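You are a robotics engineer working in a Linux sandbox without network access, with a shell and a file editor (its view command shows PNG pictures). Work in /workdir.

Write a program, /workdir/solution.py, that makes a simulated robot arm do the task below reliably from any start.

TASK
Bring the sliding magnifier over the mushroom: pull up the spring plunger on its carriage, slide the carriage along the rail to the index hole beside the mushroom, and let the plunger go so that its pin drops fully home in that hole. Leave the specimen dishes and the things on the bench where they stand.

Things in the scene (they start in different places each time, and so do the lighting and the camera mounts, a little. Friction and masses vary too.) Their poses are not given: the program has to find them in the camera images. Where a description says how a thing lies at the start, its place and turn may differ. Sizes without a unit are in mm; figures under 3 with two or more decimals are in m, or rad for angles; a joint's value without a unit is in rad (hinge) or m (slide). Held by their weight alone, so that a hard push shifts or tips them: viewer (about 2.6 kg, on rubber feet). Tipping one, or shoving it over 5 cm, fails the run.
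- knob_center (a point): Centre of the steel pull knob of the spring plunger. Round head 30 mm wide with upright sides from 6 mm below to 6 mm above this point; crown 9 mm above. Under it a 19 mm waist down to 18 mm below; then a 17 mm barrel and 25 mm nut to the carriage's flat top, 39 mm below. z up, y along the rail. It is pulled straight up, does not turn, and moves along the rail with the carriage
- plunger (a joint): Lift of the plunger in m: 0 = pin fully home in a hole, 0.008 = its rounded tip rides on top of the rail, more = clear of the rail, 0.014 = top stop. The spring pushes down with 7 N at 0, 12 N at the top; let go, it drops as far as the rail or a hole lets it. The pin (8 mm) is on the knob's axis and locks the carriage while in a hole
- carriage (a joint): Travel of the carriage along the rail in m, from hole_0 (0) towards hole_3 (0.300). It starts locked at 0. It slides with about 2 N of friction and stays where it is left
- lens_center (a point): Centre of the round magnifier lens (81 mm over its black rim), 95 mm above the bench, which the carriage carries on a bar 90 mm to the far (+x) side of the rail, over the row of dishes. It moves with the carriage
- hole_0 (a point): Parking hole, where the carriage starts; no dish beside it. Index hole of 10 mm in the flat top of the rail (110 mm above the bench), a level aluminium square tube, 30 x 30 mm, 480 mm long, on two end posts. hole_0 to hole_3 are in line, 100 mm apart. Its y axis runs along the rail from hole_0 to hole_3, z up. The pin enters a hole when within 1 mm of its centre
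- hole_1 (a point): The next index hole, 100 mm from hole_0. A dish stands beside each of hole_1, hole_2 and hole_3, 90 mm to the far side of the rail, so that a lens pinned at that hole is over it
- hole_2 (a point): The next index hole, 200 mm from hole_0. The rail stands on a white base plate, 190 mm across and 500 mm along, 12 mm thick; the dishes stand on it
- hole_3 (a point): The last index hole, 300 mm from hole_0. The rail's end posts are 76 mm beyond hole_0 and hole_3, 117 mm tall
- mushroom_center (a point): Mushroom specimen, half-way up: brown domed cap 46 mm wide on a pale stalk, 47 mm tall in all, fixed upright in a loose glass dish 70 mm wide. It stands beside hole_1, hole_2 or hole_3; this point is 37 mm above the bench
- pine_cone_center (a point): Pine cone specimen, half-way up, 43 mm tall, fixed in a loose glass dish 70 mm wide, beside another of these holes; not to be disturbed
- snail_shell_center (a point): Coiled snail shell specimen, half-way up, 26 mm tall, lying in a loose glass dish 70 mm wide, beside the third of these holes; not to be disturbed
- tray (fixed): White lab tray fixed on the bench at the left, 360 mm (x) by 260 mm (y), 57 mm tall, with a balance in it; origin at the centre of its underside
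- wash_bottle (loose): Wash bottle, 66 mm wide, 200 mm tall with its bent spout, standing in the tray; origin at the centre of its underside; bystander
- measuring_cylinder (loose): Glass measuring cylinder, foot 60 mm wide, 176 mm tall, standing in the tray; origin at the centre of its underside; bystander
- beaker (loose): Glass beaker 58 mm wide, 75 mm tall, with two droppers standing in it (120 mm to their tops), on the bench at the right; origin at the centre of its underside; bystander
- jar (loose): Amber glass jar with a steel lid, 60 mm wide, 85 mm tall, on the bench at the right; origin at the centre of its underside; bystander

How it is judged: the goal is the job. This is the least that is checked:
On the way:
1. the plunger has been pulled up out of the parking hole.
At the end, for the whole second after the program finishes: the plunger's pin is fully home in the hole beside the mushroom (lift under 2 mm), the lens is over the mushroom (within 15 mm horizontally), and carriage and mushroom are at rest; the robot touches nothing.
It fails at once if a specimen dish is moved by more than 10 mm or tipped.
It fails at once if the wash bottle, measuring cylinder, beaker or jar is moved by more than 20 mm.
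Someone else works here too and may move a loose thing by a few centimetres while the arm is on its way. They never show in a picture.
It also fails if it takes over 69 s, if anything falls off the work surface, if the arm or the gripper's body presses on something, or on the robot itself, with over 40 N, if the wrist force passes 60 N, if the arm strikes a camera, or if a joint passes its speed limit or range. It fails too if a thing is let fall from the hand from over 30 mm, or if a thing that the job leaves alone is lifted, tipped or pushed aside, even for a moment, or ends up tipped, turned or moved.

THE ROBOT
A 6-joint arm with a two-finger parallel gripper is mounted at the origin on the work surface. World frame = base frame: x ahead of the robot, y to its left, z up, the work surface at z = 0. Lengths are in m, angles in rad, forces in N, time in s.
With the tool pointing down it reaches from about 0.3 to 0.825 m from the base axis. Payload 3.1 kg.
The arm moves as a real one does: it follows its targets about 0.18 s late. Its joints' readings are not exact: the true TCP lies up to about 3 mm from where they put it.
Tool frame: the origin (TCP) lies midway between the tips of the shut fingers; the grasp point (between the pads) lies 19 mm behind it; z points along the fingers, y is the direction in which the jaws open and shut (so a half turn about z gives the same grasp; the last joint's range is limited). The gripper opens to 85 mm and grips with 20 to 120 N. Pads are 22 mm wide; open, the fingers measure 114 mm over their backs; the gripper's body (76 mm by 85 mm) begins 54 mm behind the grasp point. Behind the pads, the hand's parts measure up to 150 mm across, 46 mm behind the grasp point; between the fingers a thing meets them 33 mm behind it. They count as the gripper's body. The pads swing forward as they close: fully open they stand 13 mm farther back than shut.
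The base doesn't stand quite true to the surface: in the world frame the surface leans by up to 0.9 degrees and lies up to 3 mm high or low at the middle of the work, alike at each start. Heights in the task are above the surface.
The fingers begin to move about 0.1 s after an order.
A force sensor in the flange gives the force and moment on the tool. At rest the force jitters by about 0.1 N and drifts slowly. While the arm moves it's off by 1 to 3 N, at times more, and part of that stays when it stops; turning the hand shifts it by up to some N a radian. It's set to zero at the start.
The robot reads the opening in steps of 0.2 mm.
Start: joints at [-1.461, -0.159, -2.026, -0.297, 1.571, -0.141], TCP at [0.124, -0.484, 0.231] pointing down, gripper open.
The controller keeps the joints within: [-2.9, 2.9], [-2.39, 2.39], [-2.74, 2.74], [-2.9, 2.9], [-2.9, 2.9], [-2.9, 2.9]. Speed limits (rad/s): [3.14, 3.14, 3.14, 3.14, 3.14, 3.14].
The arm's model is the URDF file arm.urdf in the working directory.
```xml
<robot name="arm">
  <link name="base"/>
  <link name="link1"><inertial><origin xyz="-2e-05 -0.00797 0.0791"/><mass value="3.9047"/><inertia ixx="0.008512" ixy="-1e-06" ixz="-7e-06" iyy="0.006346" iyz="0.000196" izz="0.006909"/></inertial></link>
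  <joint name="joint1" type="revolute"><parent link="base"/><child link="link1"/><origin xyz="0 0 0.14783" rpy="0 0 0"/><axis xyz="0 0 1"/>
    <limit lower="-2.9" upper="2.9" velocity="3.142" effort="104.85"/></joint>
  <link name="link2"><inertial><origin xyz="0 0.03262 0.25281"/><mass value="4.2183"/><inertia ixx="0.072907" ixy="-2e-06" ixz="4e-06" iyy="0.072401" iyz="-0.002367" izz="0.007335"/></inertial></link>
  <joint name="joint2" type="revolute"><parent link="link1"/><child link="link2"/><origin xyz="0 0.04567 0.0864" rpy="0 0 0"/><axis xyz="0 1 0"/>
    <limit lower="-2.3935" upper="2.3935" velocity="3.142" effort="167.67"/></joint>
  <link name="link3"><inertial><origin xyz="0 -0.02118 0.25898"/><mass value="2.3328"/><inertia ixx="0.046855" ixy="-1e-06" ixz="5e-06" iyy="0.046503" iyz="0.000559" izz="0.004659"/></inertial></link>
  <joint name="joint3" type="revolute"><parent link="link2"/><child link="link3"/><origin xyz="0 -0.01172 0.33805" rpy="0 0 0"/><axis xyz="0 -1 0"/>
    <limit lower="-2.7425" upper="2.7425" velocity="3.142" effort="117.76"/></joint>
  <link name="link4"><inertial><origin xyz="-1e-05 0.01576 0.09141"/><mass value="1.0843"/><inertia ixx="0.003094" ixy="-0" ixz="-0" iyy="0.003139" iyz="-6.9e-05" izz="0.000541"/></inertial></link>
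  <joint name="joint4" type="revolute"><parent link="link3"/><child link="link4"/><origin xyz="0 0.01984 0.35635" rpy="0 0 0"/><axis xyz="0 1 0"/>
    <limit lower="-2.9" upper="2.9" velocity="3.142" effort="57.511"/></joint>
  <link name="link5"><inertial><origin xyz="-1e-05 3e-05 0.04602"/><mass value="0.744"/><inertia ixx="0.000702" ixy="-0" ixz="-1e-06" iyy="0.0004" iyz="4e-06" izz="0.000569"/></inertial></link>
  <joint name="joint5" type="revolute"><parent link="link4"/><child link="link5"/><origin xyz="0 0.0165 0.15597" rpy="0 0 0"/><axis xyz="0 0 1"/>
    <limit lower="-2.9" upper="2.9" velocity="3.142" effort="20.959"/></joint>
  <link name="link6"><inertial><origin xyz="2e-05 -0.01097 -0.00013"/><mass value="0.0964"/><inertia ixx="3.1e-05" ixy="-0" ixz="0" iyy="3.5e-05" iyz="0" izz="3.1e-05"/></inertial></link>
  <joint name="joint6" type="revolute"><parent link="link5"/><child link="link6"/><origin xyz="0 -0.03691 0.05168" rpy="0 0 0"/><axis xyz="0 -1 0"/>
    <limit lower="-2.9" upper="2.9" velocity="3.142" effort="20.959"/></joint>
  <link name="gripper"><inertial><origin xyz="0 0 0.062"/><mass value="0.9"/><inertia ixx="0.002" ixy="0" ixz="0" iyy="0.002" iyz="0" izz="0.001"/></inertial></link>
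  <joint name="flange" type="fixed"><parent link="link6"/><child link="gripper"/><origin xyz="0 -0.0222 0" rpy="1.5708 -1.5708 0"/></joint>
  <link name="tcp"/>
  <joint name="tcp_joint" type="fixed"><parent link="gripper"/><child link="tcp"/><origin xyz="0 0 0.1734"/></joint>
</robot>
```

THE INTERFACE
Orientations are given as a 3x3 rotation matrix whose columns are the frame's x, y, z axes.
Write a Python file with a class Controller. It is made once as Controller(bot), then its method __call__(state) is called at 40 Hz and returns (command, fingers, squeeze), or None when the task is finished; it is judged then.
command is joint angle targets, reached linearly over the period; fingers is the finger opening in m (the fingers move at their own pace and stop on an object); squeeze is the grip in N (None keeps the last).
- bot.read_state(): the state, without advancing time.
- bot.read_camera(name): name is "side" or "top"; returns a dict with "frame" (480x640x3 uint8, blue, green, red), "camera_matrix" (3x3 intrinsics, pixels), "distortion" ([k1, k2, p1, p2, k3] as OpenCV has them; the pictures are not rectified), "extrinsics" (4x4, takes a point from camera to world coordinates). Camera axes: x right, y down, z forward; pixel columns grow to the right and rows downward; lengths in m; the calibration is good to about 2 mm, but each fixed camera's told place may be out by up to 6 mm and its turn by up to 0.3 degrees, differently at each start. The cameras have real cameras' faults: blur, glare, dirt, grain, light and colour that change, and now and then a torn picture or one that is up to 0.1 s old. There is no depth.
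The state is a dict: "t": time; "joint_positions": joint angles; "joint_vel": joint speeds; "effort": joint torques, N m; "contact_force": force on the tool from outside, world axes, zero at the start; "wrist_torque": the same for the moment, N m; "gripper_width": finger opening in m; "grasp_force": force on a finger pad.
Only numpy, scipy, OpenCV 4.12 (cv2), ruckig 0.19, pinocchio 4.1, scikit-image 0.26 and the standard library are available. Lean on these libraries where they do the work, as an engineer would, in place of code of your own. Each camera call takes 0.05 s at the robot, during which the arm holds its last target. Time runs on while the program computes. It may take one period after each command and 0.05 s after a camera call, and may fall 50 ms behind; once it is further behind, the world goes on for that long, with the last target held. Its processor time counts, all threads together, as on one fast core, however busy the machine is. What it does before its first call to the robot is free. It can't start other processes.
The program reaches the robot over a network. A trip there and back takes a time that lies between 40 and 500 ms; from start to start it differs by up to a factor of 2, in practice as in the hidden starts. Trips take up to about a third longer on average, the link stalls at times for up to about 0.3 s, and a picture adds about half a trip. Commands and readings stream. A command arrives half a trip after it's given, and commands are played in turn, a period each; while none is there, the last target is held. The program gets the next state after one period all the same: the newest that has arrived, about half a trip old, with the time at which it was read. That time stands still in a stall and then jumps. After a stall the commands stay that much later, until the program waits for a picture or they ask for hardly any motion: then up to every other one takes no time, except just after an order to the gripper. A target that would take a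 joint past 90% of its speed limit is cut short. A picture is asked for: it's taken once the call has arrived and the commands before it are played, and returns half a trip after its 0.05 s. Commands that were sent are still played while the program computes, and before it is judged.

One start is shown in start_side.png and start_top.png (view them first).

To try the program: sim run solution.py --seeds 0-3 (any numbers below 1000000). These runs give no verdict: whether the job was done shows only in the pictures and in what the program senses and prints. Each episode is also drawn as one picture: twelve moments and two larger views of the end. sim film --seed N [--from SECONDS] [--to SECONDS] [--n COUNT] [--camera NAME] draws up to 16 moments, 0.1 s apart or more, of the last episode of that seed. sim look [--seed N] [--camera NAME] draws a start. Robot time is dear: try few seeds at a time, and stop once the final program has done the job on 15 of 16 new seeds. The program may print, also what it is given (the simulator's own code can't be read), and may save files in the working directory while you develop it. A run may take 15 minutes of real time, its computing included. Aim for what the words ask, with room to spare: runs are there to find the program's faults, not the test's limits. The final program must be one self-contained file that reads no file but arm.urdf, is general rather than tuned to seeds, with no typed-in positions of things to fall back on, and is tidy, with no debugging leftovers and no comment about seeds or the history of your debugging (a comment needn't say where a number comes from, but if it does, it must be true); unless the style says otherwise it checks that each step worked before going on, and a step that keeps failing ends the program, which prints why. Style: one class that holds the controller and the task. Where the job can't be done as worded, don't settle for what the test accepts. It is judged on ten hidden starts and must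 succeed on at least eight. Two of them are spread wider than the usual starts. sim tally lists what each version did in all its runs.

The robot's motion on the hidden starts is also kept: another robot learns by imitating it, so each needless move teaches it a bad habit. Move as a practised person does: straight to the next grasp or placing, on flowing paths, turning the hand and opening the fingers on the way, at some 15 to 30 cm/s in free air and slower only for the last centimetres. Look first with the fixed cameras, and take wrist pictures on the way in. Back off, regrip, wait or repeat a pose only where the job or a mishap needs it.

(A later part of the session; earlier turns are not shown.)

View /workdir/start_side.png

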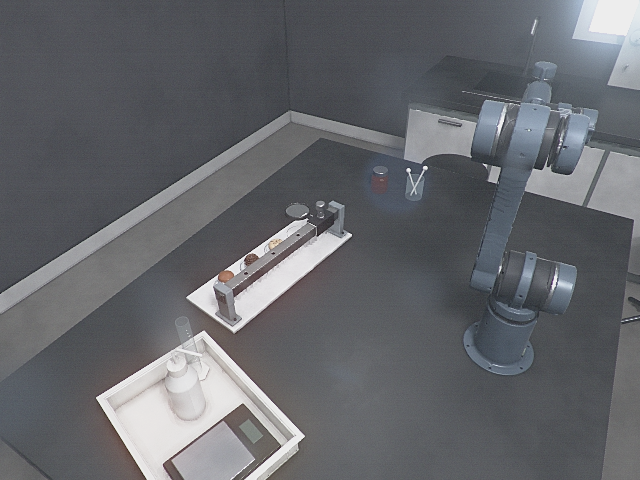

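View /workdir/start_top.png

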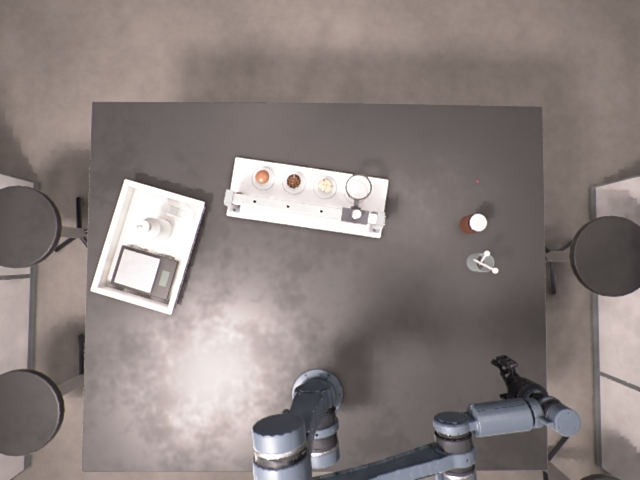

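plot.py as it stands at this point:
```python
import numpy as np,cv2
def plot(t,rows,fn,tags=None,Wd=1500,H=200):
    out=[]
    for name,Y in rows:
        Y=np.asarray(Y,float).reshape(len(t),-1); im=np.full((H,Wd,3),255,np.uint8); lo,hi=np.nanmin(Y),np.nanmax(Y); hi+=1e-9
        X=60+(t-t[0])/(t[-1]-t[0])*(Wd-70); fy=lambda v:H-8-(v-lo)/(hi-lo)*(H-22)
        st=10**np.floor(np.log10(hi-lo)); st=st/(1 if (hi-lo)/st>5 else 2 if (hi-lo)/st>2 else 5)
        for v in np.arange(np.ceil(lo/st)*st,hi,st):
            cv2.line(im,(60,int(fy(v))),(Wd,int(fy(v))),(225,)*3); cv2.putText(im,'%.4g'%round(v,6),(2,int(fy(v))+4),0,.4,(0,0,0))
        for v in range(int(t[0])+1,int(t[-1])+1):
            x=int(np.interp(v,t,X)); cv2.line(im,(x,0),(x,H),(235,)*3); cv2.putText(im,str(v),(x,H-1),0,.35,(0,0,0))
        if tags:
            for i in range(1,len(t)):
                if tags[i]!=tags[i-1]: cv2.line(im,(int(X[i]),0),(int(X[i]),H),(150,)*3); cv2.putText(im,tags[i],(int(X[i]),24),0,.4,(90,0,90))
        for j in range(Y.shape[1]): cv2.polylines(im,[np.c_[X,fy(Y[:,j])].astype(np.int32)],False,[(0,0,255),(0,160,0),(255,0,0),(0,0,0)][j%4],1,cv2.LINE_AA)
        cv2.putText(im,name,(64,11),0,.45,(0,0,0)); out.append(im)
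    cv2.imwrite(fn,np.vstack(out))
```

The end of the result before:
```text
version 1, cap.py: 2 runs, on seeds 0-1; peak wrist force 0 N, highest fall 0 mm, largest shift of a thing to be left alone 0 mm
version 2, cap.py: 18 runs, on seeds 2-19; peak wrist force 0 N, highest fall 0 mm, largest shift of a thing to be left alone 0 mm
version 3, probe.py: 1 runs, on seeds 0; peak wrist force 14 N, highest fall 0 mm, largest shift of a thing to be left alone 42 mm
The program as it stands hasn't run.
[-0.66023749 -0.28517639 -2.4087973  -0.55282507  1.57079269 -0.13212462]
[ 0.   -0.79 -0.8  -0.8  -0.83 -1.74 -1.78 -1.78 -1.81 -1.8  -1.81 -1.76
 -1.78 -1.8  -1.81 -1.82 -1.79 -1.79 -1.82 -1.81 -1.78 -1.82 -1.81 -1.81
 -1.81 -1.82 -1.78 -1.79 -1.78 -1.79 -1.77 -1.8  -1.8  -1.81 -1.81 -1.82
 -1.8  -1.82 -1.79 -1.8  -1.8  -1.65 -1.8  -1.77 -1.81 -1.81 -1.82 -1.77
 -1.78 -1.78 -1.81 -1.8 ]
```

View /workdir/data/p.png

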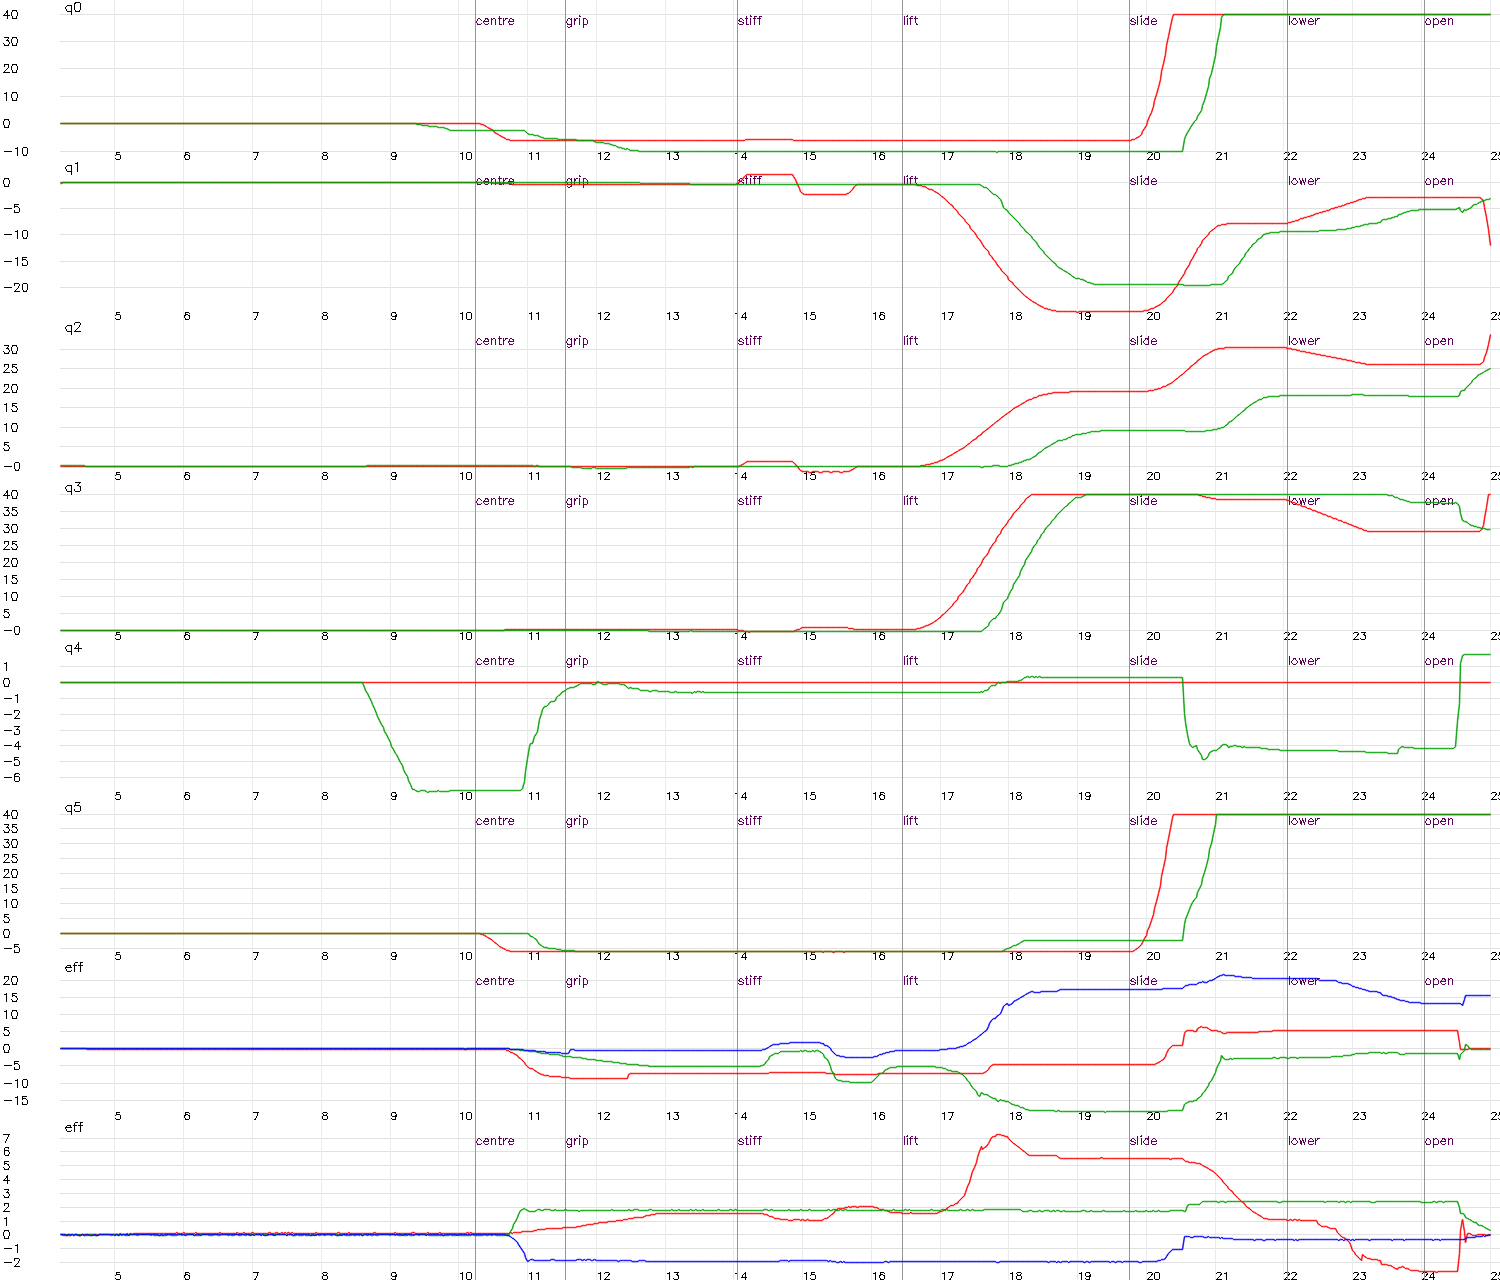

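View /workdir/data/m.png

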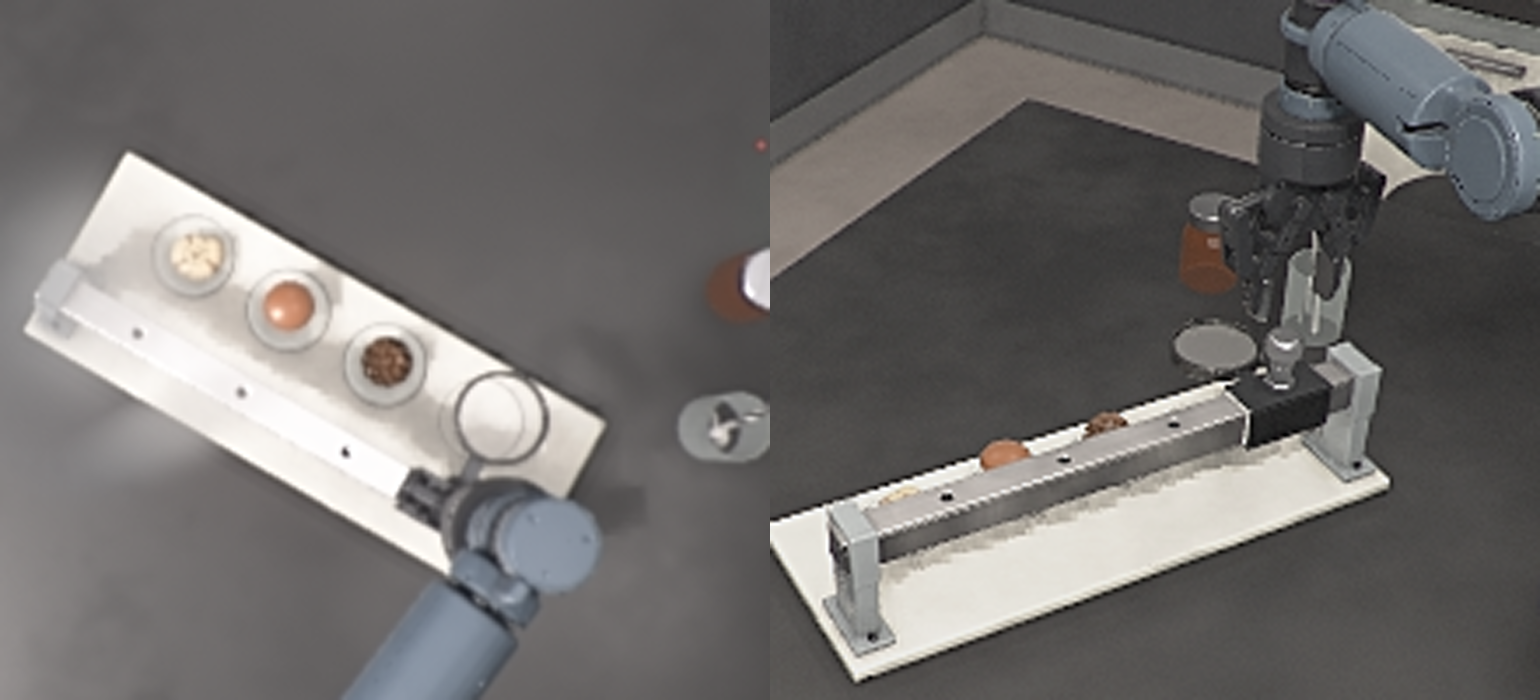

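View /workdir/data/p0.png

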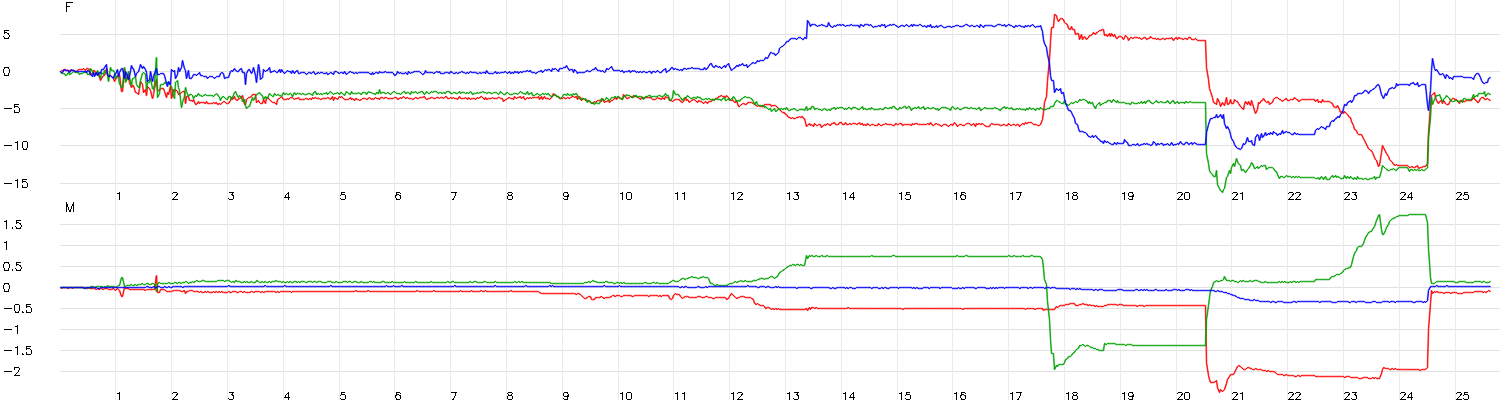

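```bash
cd /workdir; cat > b.py <<'E'
import pickle,cv2,pinocchio as pin; from plot import *
np.set_printoptions(precision=2,suppress=True,linewidth=200)
L,sh,p=pickle.load(open('data/probe1.pkl','rb'))
m=pin.buildModelFromUrdf('arm.urdf');d=m.createData();f=m.getFrameId('tcp')
A=lambda k:np.array([l[k] for l in L]); t=np.arange(len(L))/40
q=A('joint_positions');qc=A('qc');e=A('effort');v=A('joint_vel');ts=A('t');F=A('contact_force')
g=np.array([pin.computeGeneralizedGravity(m,d,a).copy() for a in q]); r=e-g
S=slice(0,200)
plot(t[S],[('r%d'%j,np.c_[r[S,j],v[S,j]*10]) for j in range(6)]+[('err',((qc-q)[S,:4]*1e3).clip(-10,10))],'data/p.png',H=170)
for i in list(range(330,560,6))+list(range(660,1000,6)): print('%.2f'%t[i],L[i]['tag'][:4],'err',(qc[i-18]-q[i])*1e3,'r',r[i],'F',F[i]-F[300])
E
python b.py
```

View /workdir/data/p.png

```text
8.25 clos err [-0.01 -0.   -0.    0.03 -0.    0.  ] r [ 3.74  7.5  -7.75 -2.62 -0.8   0.9 ] F [0.28 0.16 0.27]
8.40 clos err [-0.01  0.   -0.    0.03 -0.    0.01] r [ 3.73  7.52 -7.77 -2.63 -0.83  0.92] F [-0.1  -0.16  0.2 ]
8.55 clos err [-0.01  0.   -0.01  0.03 -0.01  0.01] r [ 3.74  7.51 -7.79 -2.66 -0.82  0.93] F [ 0.03 -0.01  0.07]
8.70 clos err [ 0.02  0.02 -0.04  0.06  0.97  0.  ] r [ 3.72  7.51 -7.77 -2.66 -0.81  0.93] F [-0.01 -0.    0.54]
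8.85 clos err [ 0.01  0.02 -0.04  0.06  2.4   0.  ] r [ 3.73  7.51 -7.78 -2.65 -0.8   0.93] F [ 0.4  -0.66  0.53]
9.00 clos err [ 0.02  0.01 -0.04  0.08  3.79  0.01] r [ 3.74  7.54 -7.77 -2.65 -0.82  0.92] F [-0.18 -0.35  0.67]
9.15 clos err [ 0.02  0.02 -0.05  0.07  5.03  0.01] r [ 3.76  7.53 -7.77 -2.64 -0.82  0.93] F [ 0.02 -0.17  0.47]
9.30 clos err [ 0.02  0.02 -0.04  0.08  6.39  0.01] r [ 3.76  7.53 -7.75 -2.64 -0.83  0.91] F [-0.14 -0.65  0.17]
9.45 clos err [ 0.44  0.04 -0.08  0.1   6.82  0.  ] r [ 3.74  7.51 -7.77 -2.65 -0.8   0.94] F [-0.93 -0.97  0.46]
9.60 clos err [ 1.11  0.06 -0.1   0.11  6.83  0.  ] r [ 3.75  7.53 -7.76 -2.67 -0.82  0.93] F [-1.1  -0.77  0.78]
9.75 clos err [ 1.44  0.06 -0.1   0.12  6.86 -0.01] r [ 3.72  7.53 -7.76 -2.66 -0.81  0.92] F [-0.98 -0.56  0.14]
9.90 clos err [ 2.5   0.04 -0.08  0.1   6.79  0.01] r [ 3.73  7.49 -7.76 -2.65 -0.83  0.93] F [-0.52 -0.37  0.61]
10.05 clos err [ 2.48  0.05 -0.07  0.1   6.79 -0.  ] r [ 3.73  7.52 -7.76 -2.64 -0.81  0.93] F [-0.45 -0.61  0.26]
10.20 clos err [ 2.48  0.04 -0.07  0.09  6.8   0.01] r [ 3.75  7.53 -7.77 -2.66 -0.8   0.93] F [-0.07 -0.31  0.41]
10.35 cent err [ 2.49  0.03 -0.06  0.09  6.79  0.  ] r [ 3.75  7.51 -7.76 -2.65 -0.81  0.93] F [-0.23 -0.49  0.2 ]
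10.50 cent err [ 2.5   0.04 -0.07  0.1   6.8   0.01] r [ 3.73  7.53 -7.77 -2.68 -0.81  0.93] F [-0.18 -0.38  0.09]
10.65 cent err [ 2.49  0.04 -0.06  0.1   6.8   0.01] r [ 3.68  7.5  -7.75 -2.65 -0.82  0.94] F [-0.37 -0.25  0.27]
10.80 cent err [ 2.09  0.01 -0.08  0.1   6.79 -0.39] r [ 2.49  7.34 -7.86 -2.59 -0.05  0.63] F [-0.08 -0.41  0.37]
10.95 cent err [ 0.07 -0.08 -0.18  0.15  6.21 -2.58] r [-0.25  7.   -8.12 -2.53  1.09 -0.46] F [-0.67 -0.57  0.77]
11.10 cent err [-0.88 -0.26 -0.2   0.13  3.44 -3.57] r [-2.33  6.7  -8.34 -2.48  0.87 -0.93] F [-0.41 -0.23  0.43]
11.25 cent err [-0.85 -0.29 -0.22  0.13  1.54 -1.44] r [-3.81  6.14 -8.65 -2.38  0.99 -0.9 ] F [-0.36 -0.22  0.66]
11.40 cent err [-0.64 -0.29 -0.22  0.12  1.13 -0.89] r [-4.18  5.89 -8.82 -2.33  0.99 -0.91] F [-0.75 -0.4   0.71]
11.55 grip err [-0.3  -0.29 -0.22  0.12  0.49 -0.36] r [-4.59  5.36 -9.07 -2.27  1.   -0.94] F [-0.9  -0.46  0.78]
11.70 grip err [-0.18 -0.27  0.13  0.23  0.29 -0.14] r [-4.77  5.04 -8.08 -2.21  0.98 -0.9 ] F [-0.57 -0.7   0.92]
11.85 grip err [-0.02 -0.26  0.29  0.23  0.09 -0.06] r [-4.8   4.62 -8.19 -2.06  0.94 -0.92] F [-0.21 -1.08  0.66]
12.00 grip err [ 0.67 -0.27  0.3   0.21  0.04 -0.05] r [-4.8   4.22 -8.16 -1.92  0.97 -0.92] F [-0.62 -0.71  0.93]
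12.15 grip err [ 1.23 -0.27  0.32  0.19  0.11 -0.06] r [-4.8   3.85 -8.19 -1.85  0.99 -0.92] F [-1.45 -0.34  0.91]
12.30 grip err [ 2.38 -0.25  0.3   0.2   0.09 -0.06] r [-4.79  3.44 -8.19 -1.75  0.98 -0.94] F [-0.97 -0.08  1.24]
12.45 grip err [ 3.1  -0.23  0.27  0.23  0.34 -0.08] r [-4.81  3.05 -8.19 -1.64  0.98 -0.96] F [-1.52 -0.84  1.34]
12.60 grip err [ 3.76 -0.2   0.24  0.26  0.42 -0.08] r [-3.38  2.82 -8.16 -1.52  0.99 -0.98] F [-1.82 -0.92  1.81]
12.75 grip err [ 4.18 -0.15  0.18  0.3   0.53 -0.1 ] r [-3.28  2.5  -8.18 -1.37  0.97 -0.98] F [-2.21 -1.6   2.82]
12.90 grip err [ 4.21 -0.1   0.14  0.33  0.56 -0.09] r [-3.32  2.29 -8.2  -1.23  0.96 -1.03] F [-2.47 -1.07  3.31]
13.05 grip err [ 4.21 -0.03  0.08  0.36  0.6  -0.11] r [-3.3   2.31 -8.17 -1.22  0.97 -0.99] F [-3.45 -0.72  4.36]
13.20 grip err [ 4.2  -0.01  0.07  0.37  0.61 -0.11] r [-3.33  2.34 -8.19 -1.23  0.99 -1.01] F [-3.41 -0.63  4.62]
13.35 grip err [ 4.2  -0.01  0.07  0.37  0.61 -0.1 ] r [-3.31  2.32 -8.19 -1.21  0.98 -0.98] F [-3.5  -0.58  4.79]
13.50 grip err [ 4.21  0.09 -0.    0.41  0.59 -0.1 ] r [-3.32  2.31 -8.2  -1.22  0.98 -0.99] F [-4.17  0.4   6.58]
13.65 grip err [ 4.18  0.09 -0.01  0.4   0.62 -0.11] r [-3.29  2.33 -8.19 -1.23  0.98 -1.02] F [-4.52 -0.07  6.51]
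13.80 grip err [ 4.18  0.09 -0.    0.4   0.63 -0.11] r [-3.34  2.32 -8.19 -1.22  0.99 -1.  ] F [-4.3  -0.15  6.36]
13.95 grip err [ 4.18  0.1   0.    0.41  0.63 -0.11] r [-3.3   2.33 -8.19 -1.21  1.   -1.03] F [-4.08  0.03  6.46]
16.50 lift err [ 4.18  0.09  0.    0.4   0.63 -0.11] r [-3.32  2.31 -8.22 -1.22  1.   -1.01] F [-4.18 -0.21  6.61]
16.65 lift err [ 4.18  0.09  0.    0.41  0.63 -0.11] r [-3.33  2.3  -8.19 -1.23  0.96 -1.01] F [-4.25  0.16  6.41]
16.80 lift err [ 4.19  0.09 -0.    0.4   0.63 -0.11] r [-3.31  2.31 -8.2  -1.24  0.98 -1.01] F [-4.16  0.    6.57]
16.95 lift err [ 4.18  0.09  0.01  0.42  0.63 -0.11] r [-3.32  2.19 -8.13 -1.2   0.97 -0.99] F [-4.21  0.09  6.36]
17.10 lift err [ 4.19 -0.07  0.12  0.69  0.63 -0.11] r [-3.34  1.43 -7.8  -0.88  1.01 -1.  ] F [-4.14 -0.08  6.21]
17.25 lift err [ 4.19 -0.59  0.5   1.59  0.63 -0.11] r [-3.31  0.78 -7.47 -0.47  0.96 -1.  ] F [-4.07 -0.2   6.36]
17.40 lift err [ 4.19 -1.58  1.24  3.32  0.63 -0.11] r [-3.34 -1.74 -6.27  0.73  1.02 -1.01] F [-3.93 -0.22  6.37]
17.55 lift err [ 4.18 -3.1   2.36  5.97  0.63 -0.11] r [-3.31 -5.73 -4.31  2.84  0.97 -0.98] F [-4.28 -0.09  6.36]
17.70 lift err [ 4.23 -4.22  3.78  7.76  0.46 -0.11] r [-2.26 -6.09 -1.34  3.8   1.02 -1.02] F [ 1.02 -2.98  2.56]
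17.85 lift err [ 4.23 -5.    5.41  8.66  0.03 -0.12] r [-0.81 -7.93  2.11  4.48  1.05 -1.05] F [ 9.02 -6.47 -2.03]
18.00 lift err [ 4.17 -4.74  7.45  7.66 -0.03 -1.13] r [-0.79 -8.02  4.95  4.17  1.04 -1.01] F [ 8.21 -6.01 -3.33]
18.15 lift err [ 4.14 -5.47  8.75  6.7  -0.08 -2.65] r [-0.8  -9.46  6.81  3.54  1.03 -1.02] F [ 7.18 -5.86 -5.5 ]
18.30 lift err [ 4.15 -5.97 10.09  5.45 -0.32 -3.62] r [ -0.78 -10.69   8.68   2.95   0.92  -1.02] F [ 6.83 -5.19 -7.74]
18.45 lift err [ 4.16 -6.09 10.39  5.21 -0.34 -3.63] r [ -0.8  -10.68   8.72   2.96   0.95  -1.03] F [ 6.67 -5.12 -8.42]
18.60 lift err [ 4.16 -5.91 10.26  4.75 -0.32 -3.63] r [ -0.8  -10.81   8.79   2.96   0.88  -1.02] F [ 6.88 -5.8  -8.77]
18.75 lift err [ 4.14 -5.9  10.45  4.36 -0.31 -3.64] r [ -0.8  -10.96   9.36   2.75   0.89  -1.06] F [ 6.7  -5.32 -9.24]
18.90 lift err [ 4.15 -5.89 10.61  4.09 -0.33 -3.65] r [ -0.79 -11.07   9.41   2.74   0.91  -1.03] F [ 6.86 -5.11 -9.32]
19.05 lift err [ 4.15 -5.82 10.56  3.92 -0.32 -3.65] r [ -0.79 -11.1    9.42   2.75   0.91  -1.03] F [ 6.11 -5.06 -9.36]
19.20 lift err [ 4.16 -5.43 10.22  3.14 -0.32 -3.65] r [ -0.8  -11.16   9.46   2.74   0.92  -1.02] F [ 6.37 -5.22 -9.72]
19.35 lift err [ 4.15 -5.2  10.04  2.69 -0.31 -3.65] r [ -0.8  -11.19   9.49   2.77   0.9   -1.03] F [ 6.32 -5.29 -9.63]
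19.50 lift err [ 4.16 -5.16 10.    2.59 -0.31 -3.65] r [ -0.79 -11.18   9.46   2.76   0.88  -1.01] F [ 6.32 -4.9  -9.5 ]
19.65 lift err [ 4.16 -5.16  9.98  2.57 -0.32 -3.65] r [ -0.8  -11.19   9.47   2.73   0.9   -1.04] F [ 6.32 -4.88 -9.66]
19.80 slid err [ 4.16 -5.15  9.99  2.57 -0.32 -3.65] r [ -0.79 -11.21   9.49   2.75   0.89  -1.03] F [ 6.19 -5.07 -9.59]
19.95 slid err [ 4.16 -5.15  9.99  2.57 -0.32 -3.65] r [ -0.77 -11.18   9.44   2.74   0.91  -1.01] F [ 6.23 -4.73 -9.6 ]
20.10 slid err [ 4.16 -5.15  9.99  2.57 -0.31 -3.65] r [ -0.71 -11.18   9.46   2.76   0.92  -1.01] F [ 6.33 -5.09 -9.43]
20.25 slid err [ 4.29 -5.14  9.99  2.57 -0.31 -3.51] r [  0.73 -11.1    9.52   2.74   0.91  -0.86] F [ 6.45 -5.04 -9.45]
20.40 slid err [ 7.33 -5.   10.08  2.52 -0.32 -0.48] r [  4.89 -10.77   9.64   2.72   0.92  -0.12] F [ 6.05 -4.91 -9.52]
20.55 slid err [12.11 -4.37 10.49  2.25  1.95  3.31] r [ 8.26 -9.06 10.34  2.58  0.91  0.81] F [-0.48 -9.07 -7.91]
20.70 slid err [21.32 -3.04 11.48  1.59  4.01 10.72] r [ 9.04 -7.96 10.9   2.42  1.41  0.79] F [-6.2  -9.31 -5.89]
20.85 slid err [33.87 -0.85 12.96  0.84  4.84 22.06] r [10.15 -5.14 11.45  2.17  1.6   0.76] F [ -7.27 -10.78  -5.49]
21.00 slid err [39.88  2.1  14.54 -0.44  4.3  28.18] r [ 9.14  0.19 12.53  1.67  1.59  0.71] F [-5.66 -8.2  -8.74]
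21.15 slid err [37.86  5.01 15.99 -1.76  3.93 26.49] r [ 8.4   4.26 13.6   0.84  1.56  0.63] F [ -5.86  -7.87 -10.2 ]
21.30 slid err [35.32  5.62 16.   -2.73  4.   23.84] r [ 8.57  4.37 13.27  0.05  1.59  0.61] F [-5.5  -8.49 -9.19]
21.45 slid err [29.04  4.92 15.16 -3.32  4.07 17.44] r [ 8.67  4.55 12.9  -0.66  1.58  0.58] F [-6.31 -7.66 -8.24]
21.60 slid err [20.48  3.33 13.81 -3.51  4.11  8.76] r [ 8.77  4.68 12.67 -1.27  1.58  0.57] F [-5.23 -8.19 -7.94]
21.75 slid err [13.59  1.87 12.64 -3.51  4.18  1.69] r [ 8.95  4.76 12.56 -1.59  1.58  0.55] F [-5.22 -8.7  -7.74]
21.90 slid err [12.29  1.57 12.41 -3.5   4.25  0.23] r [ 9.1   4.78 12.55 -1.66  1.6   0.56] F [-6.07 -9.39 -7.65]
22.05 lowe err [11.95  1.48 12.35 -3.5   4.28 -0.21] r [ 9.14  4.78 12.54 -1.72  1.59  0.55] F [-5.8  -9.52 -8.09]
22.20 lowe err [11.93  1.47 12.34 -3.5   4.3  -0.29] r [ 9.22  4.79 12.56 -1.71  1.6   0.55] F [-6.04 -9.49 -8.24]
22.35 lowe err [11.93  1.47 12.34 -3.5   4.29 -0.3 ] r [ 9.24  4.83 12.55 -1.71  1.59  0.56] F [-5.89 -9.72 -8.16]
22.50 lowe err [11.93  1.47 12.21 -3.68  4.31 -0.31] r [ 9.23  4.96 12.21 -2.    1.6   0.55] F [-6.19 -9.68 -7.65]
22.65 lowe err [11.93  1.99 11.65 -4.83  4.31 -0.31] r [ 9.21  5.06 12.01 -2.26  1.58  0.56] F [-6.19 -9.75 -7.23]
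22.80 lowe err [11.93  2.48 11.08 -5.97  4.32 -0.31] r [ 9.2   5.28 11.51 -2.71  1.57  0.54] F [-6.2  -9.17 -6.31]
22.95 lowe err [11.92  2.88 10.48 -7.09  4.33 -0.31] r [ 9.22  5.56 10.87 -3.34  1.58  0.57] F [-7.41 -8.91 -5.46]
23.10 lowe err [11.92  3.08  9.83 -8.18  4.35 -0.31] r [ 9.21  6.11  9.8  -4.48  1.59  0.56] F [-7.96 -8.57 -3.73]
23.25 lowe err [11.9   3.22  9.4  -8.44  4.39 -0.31] r [ 9.23  6.32  8.88 -4.52  1.58  0.55] F [-9.77 -7.27 -2.69]
23.40 lowe err [11.88  3.6   8.9  -9.21  4.41 -0.31] r [ 9.21  6.48  8.39 -4.66  1.58  0.57] F [-10.94  -6.82  -2.29]
23.55 lowe err [11.85  3.49  8.49 -9.6   4.45 -0.32] r [ 9.2   6.39  7.36 -5.01  1.58  0.56] F [-12.51  -5.71  -1.96]
23.70 lowe err [11.73  3.22  8.09 -9.53  4.12 -0.29] r [ 9.22  5.85  6.32 -5.12  1.58  0.56] F [-10.44  -5.21  -3.15]
23.85 lowe err [11.72  2.58  8.15 -8.65  4.12 -0.29] r [ 9.22  6.2   5.61 -5.32  1.61  0.58] F [-12.38  -4.6   -1.95]
24.00 lowe err [11.71  2.41  8.17 -8.45  4.14 -0.28] r [ 9.24  6.26  5.46 -5.44  1.57  0.56] F [-12.82  -4.09  -1.51]
24.15 open err [11.71  2.41  8.17 -8.45  4.14 -0.28] r [ 9.24  6.26  5.46 -5.44  1.57  0.56] F [-12.82  -4.09  -1.51]
24.30 open err [11.71  2.35  8.18 -8.37  4.15 -0.29] r [ 9.22  6.25  5.42 -5.45  1.59  0.58] F [-13.21  -4.37  -1.53]
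24.45 open err [11.72  2.35  8.18 -8.37  4.14 -0.29] r [ 9.22  6.28  5.4  -5.45  1.59  0.57] F [-13.13  -4.42  -1.47]
24.60 open err [ 7.4   2.98  6.59 -3.29 -1.67  0.48] r [ 3.75  6.6   4.71 -1.64  0.76  0.59] F [-0.38 -1.61  2.02]
24.75 open err [ 1.46  1.69  4.08 -1.69 -1.75  0.48] r [ 3.89  7.51  7.67 -2.79  0.18  0.75] F [-0.71 -0.52 -0.19]
24.90 open err [ 0.31  0.69  1.99 -0.9  -1.75  0.48] r [ 3.98  7.52  7.65 -2.77 -0.22  0.85] F [-0.81 -0.29 -0.68]
```

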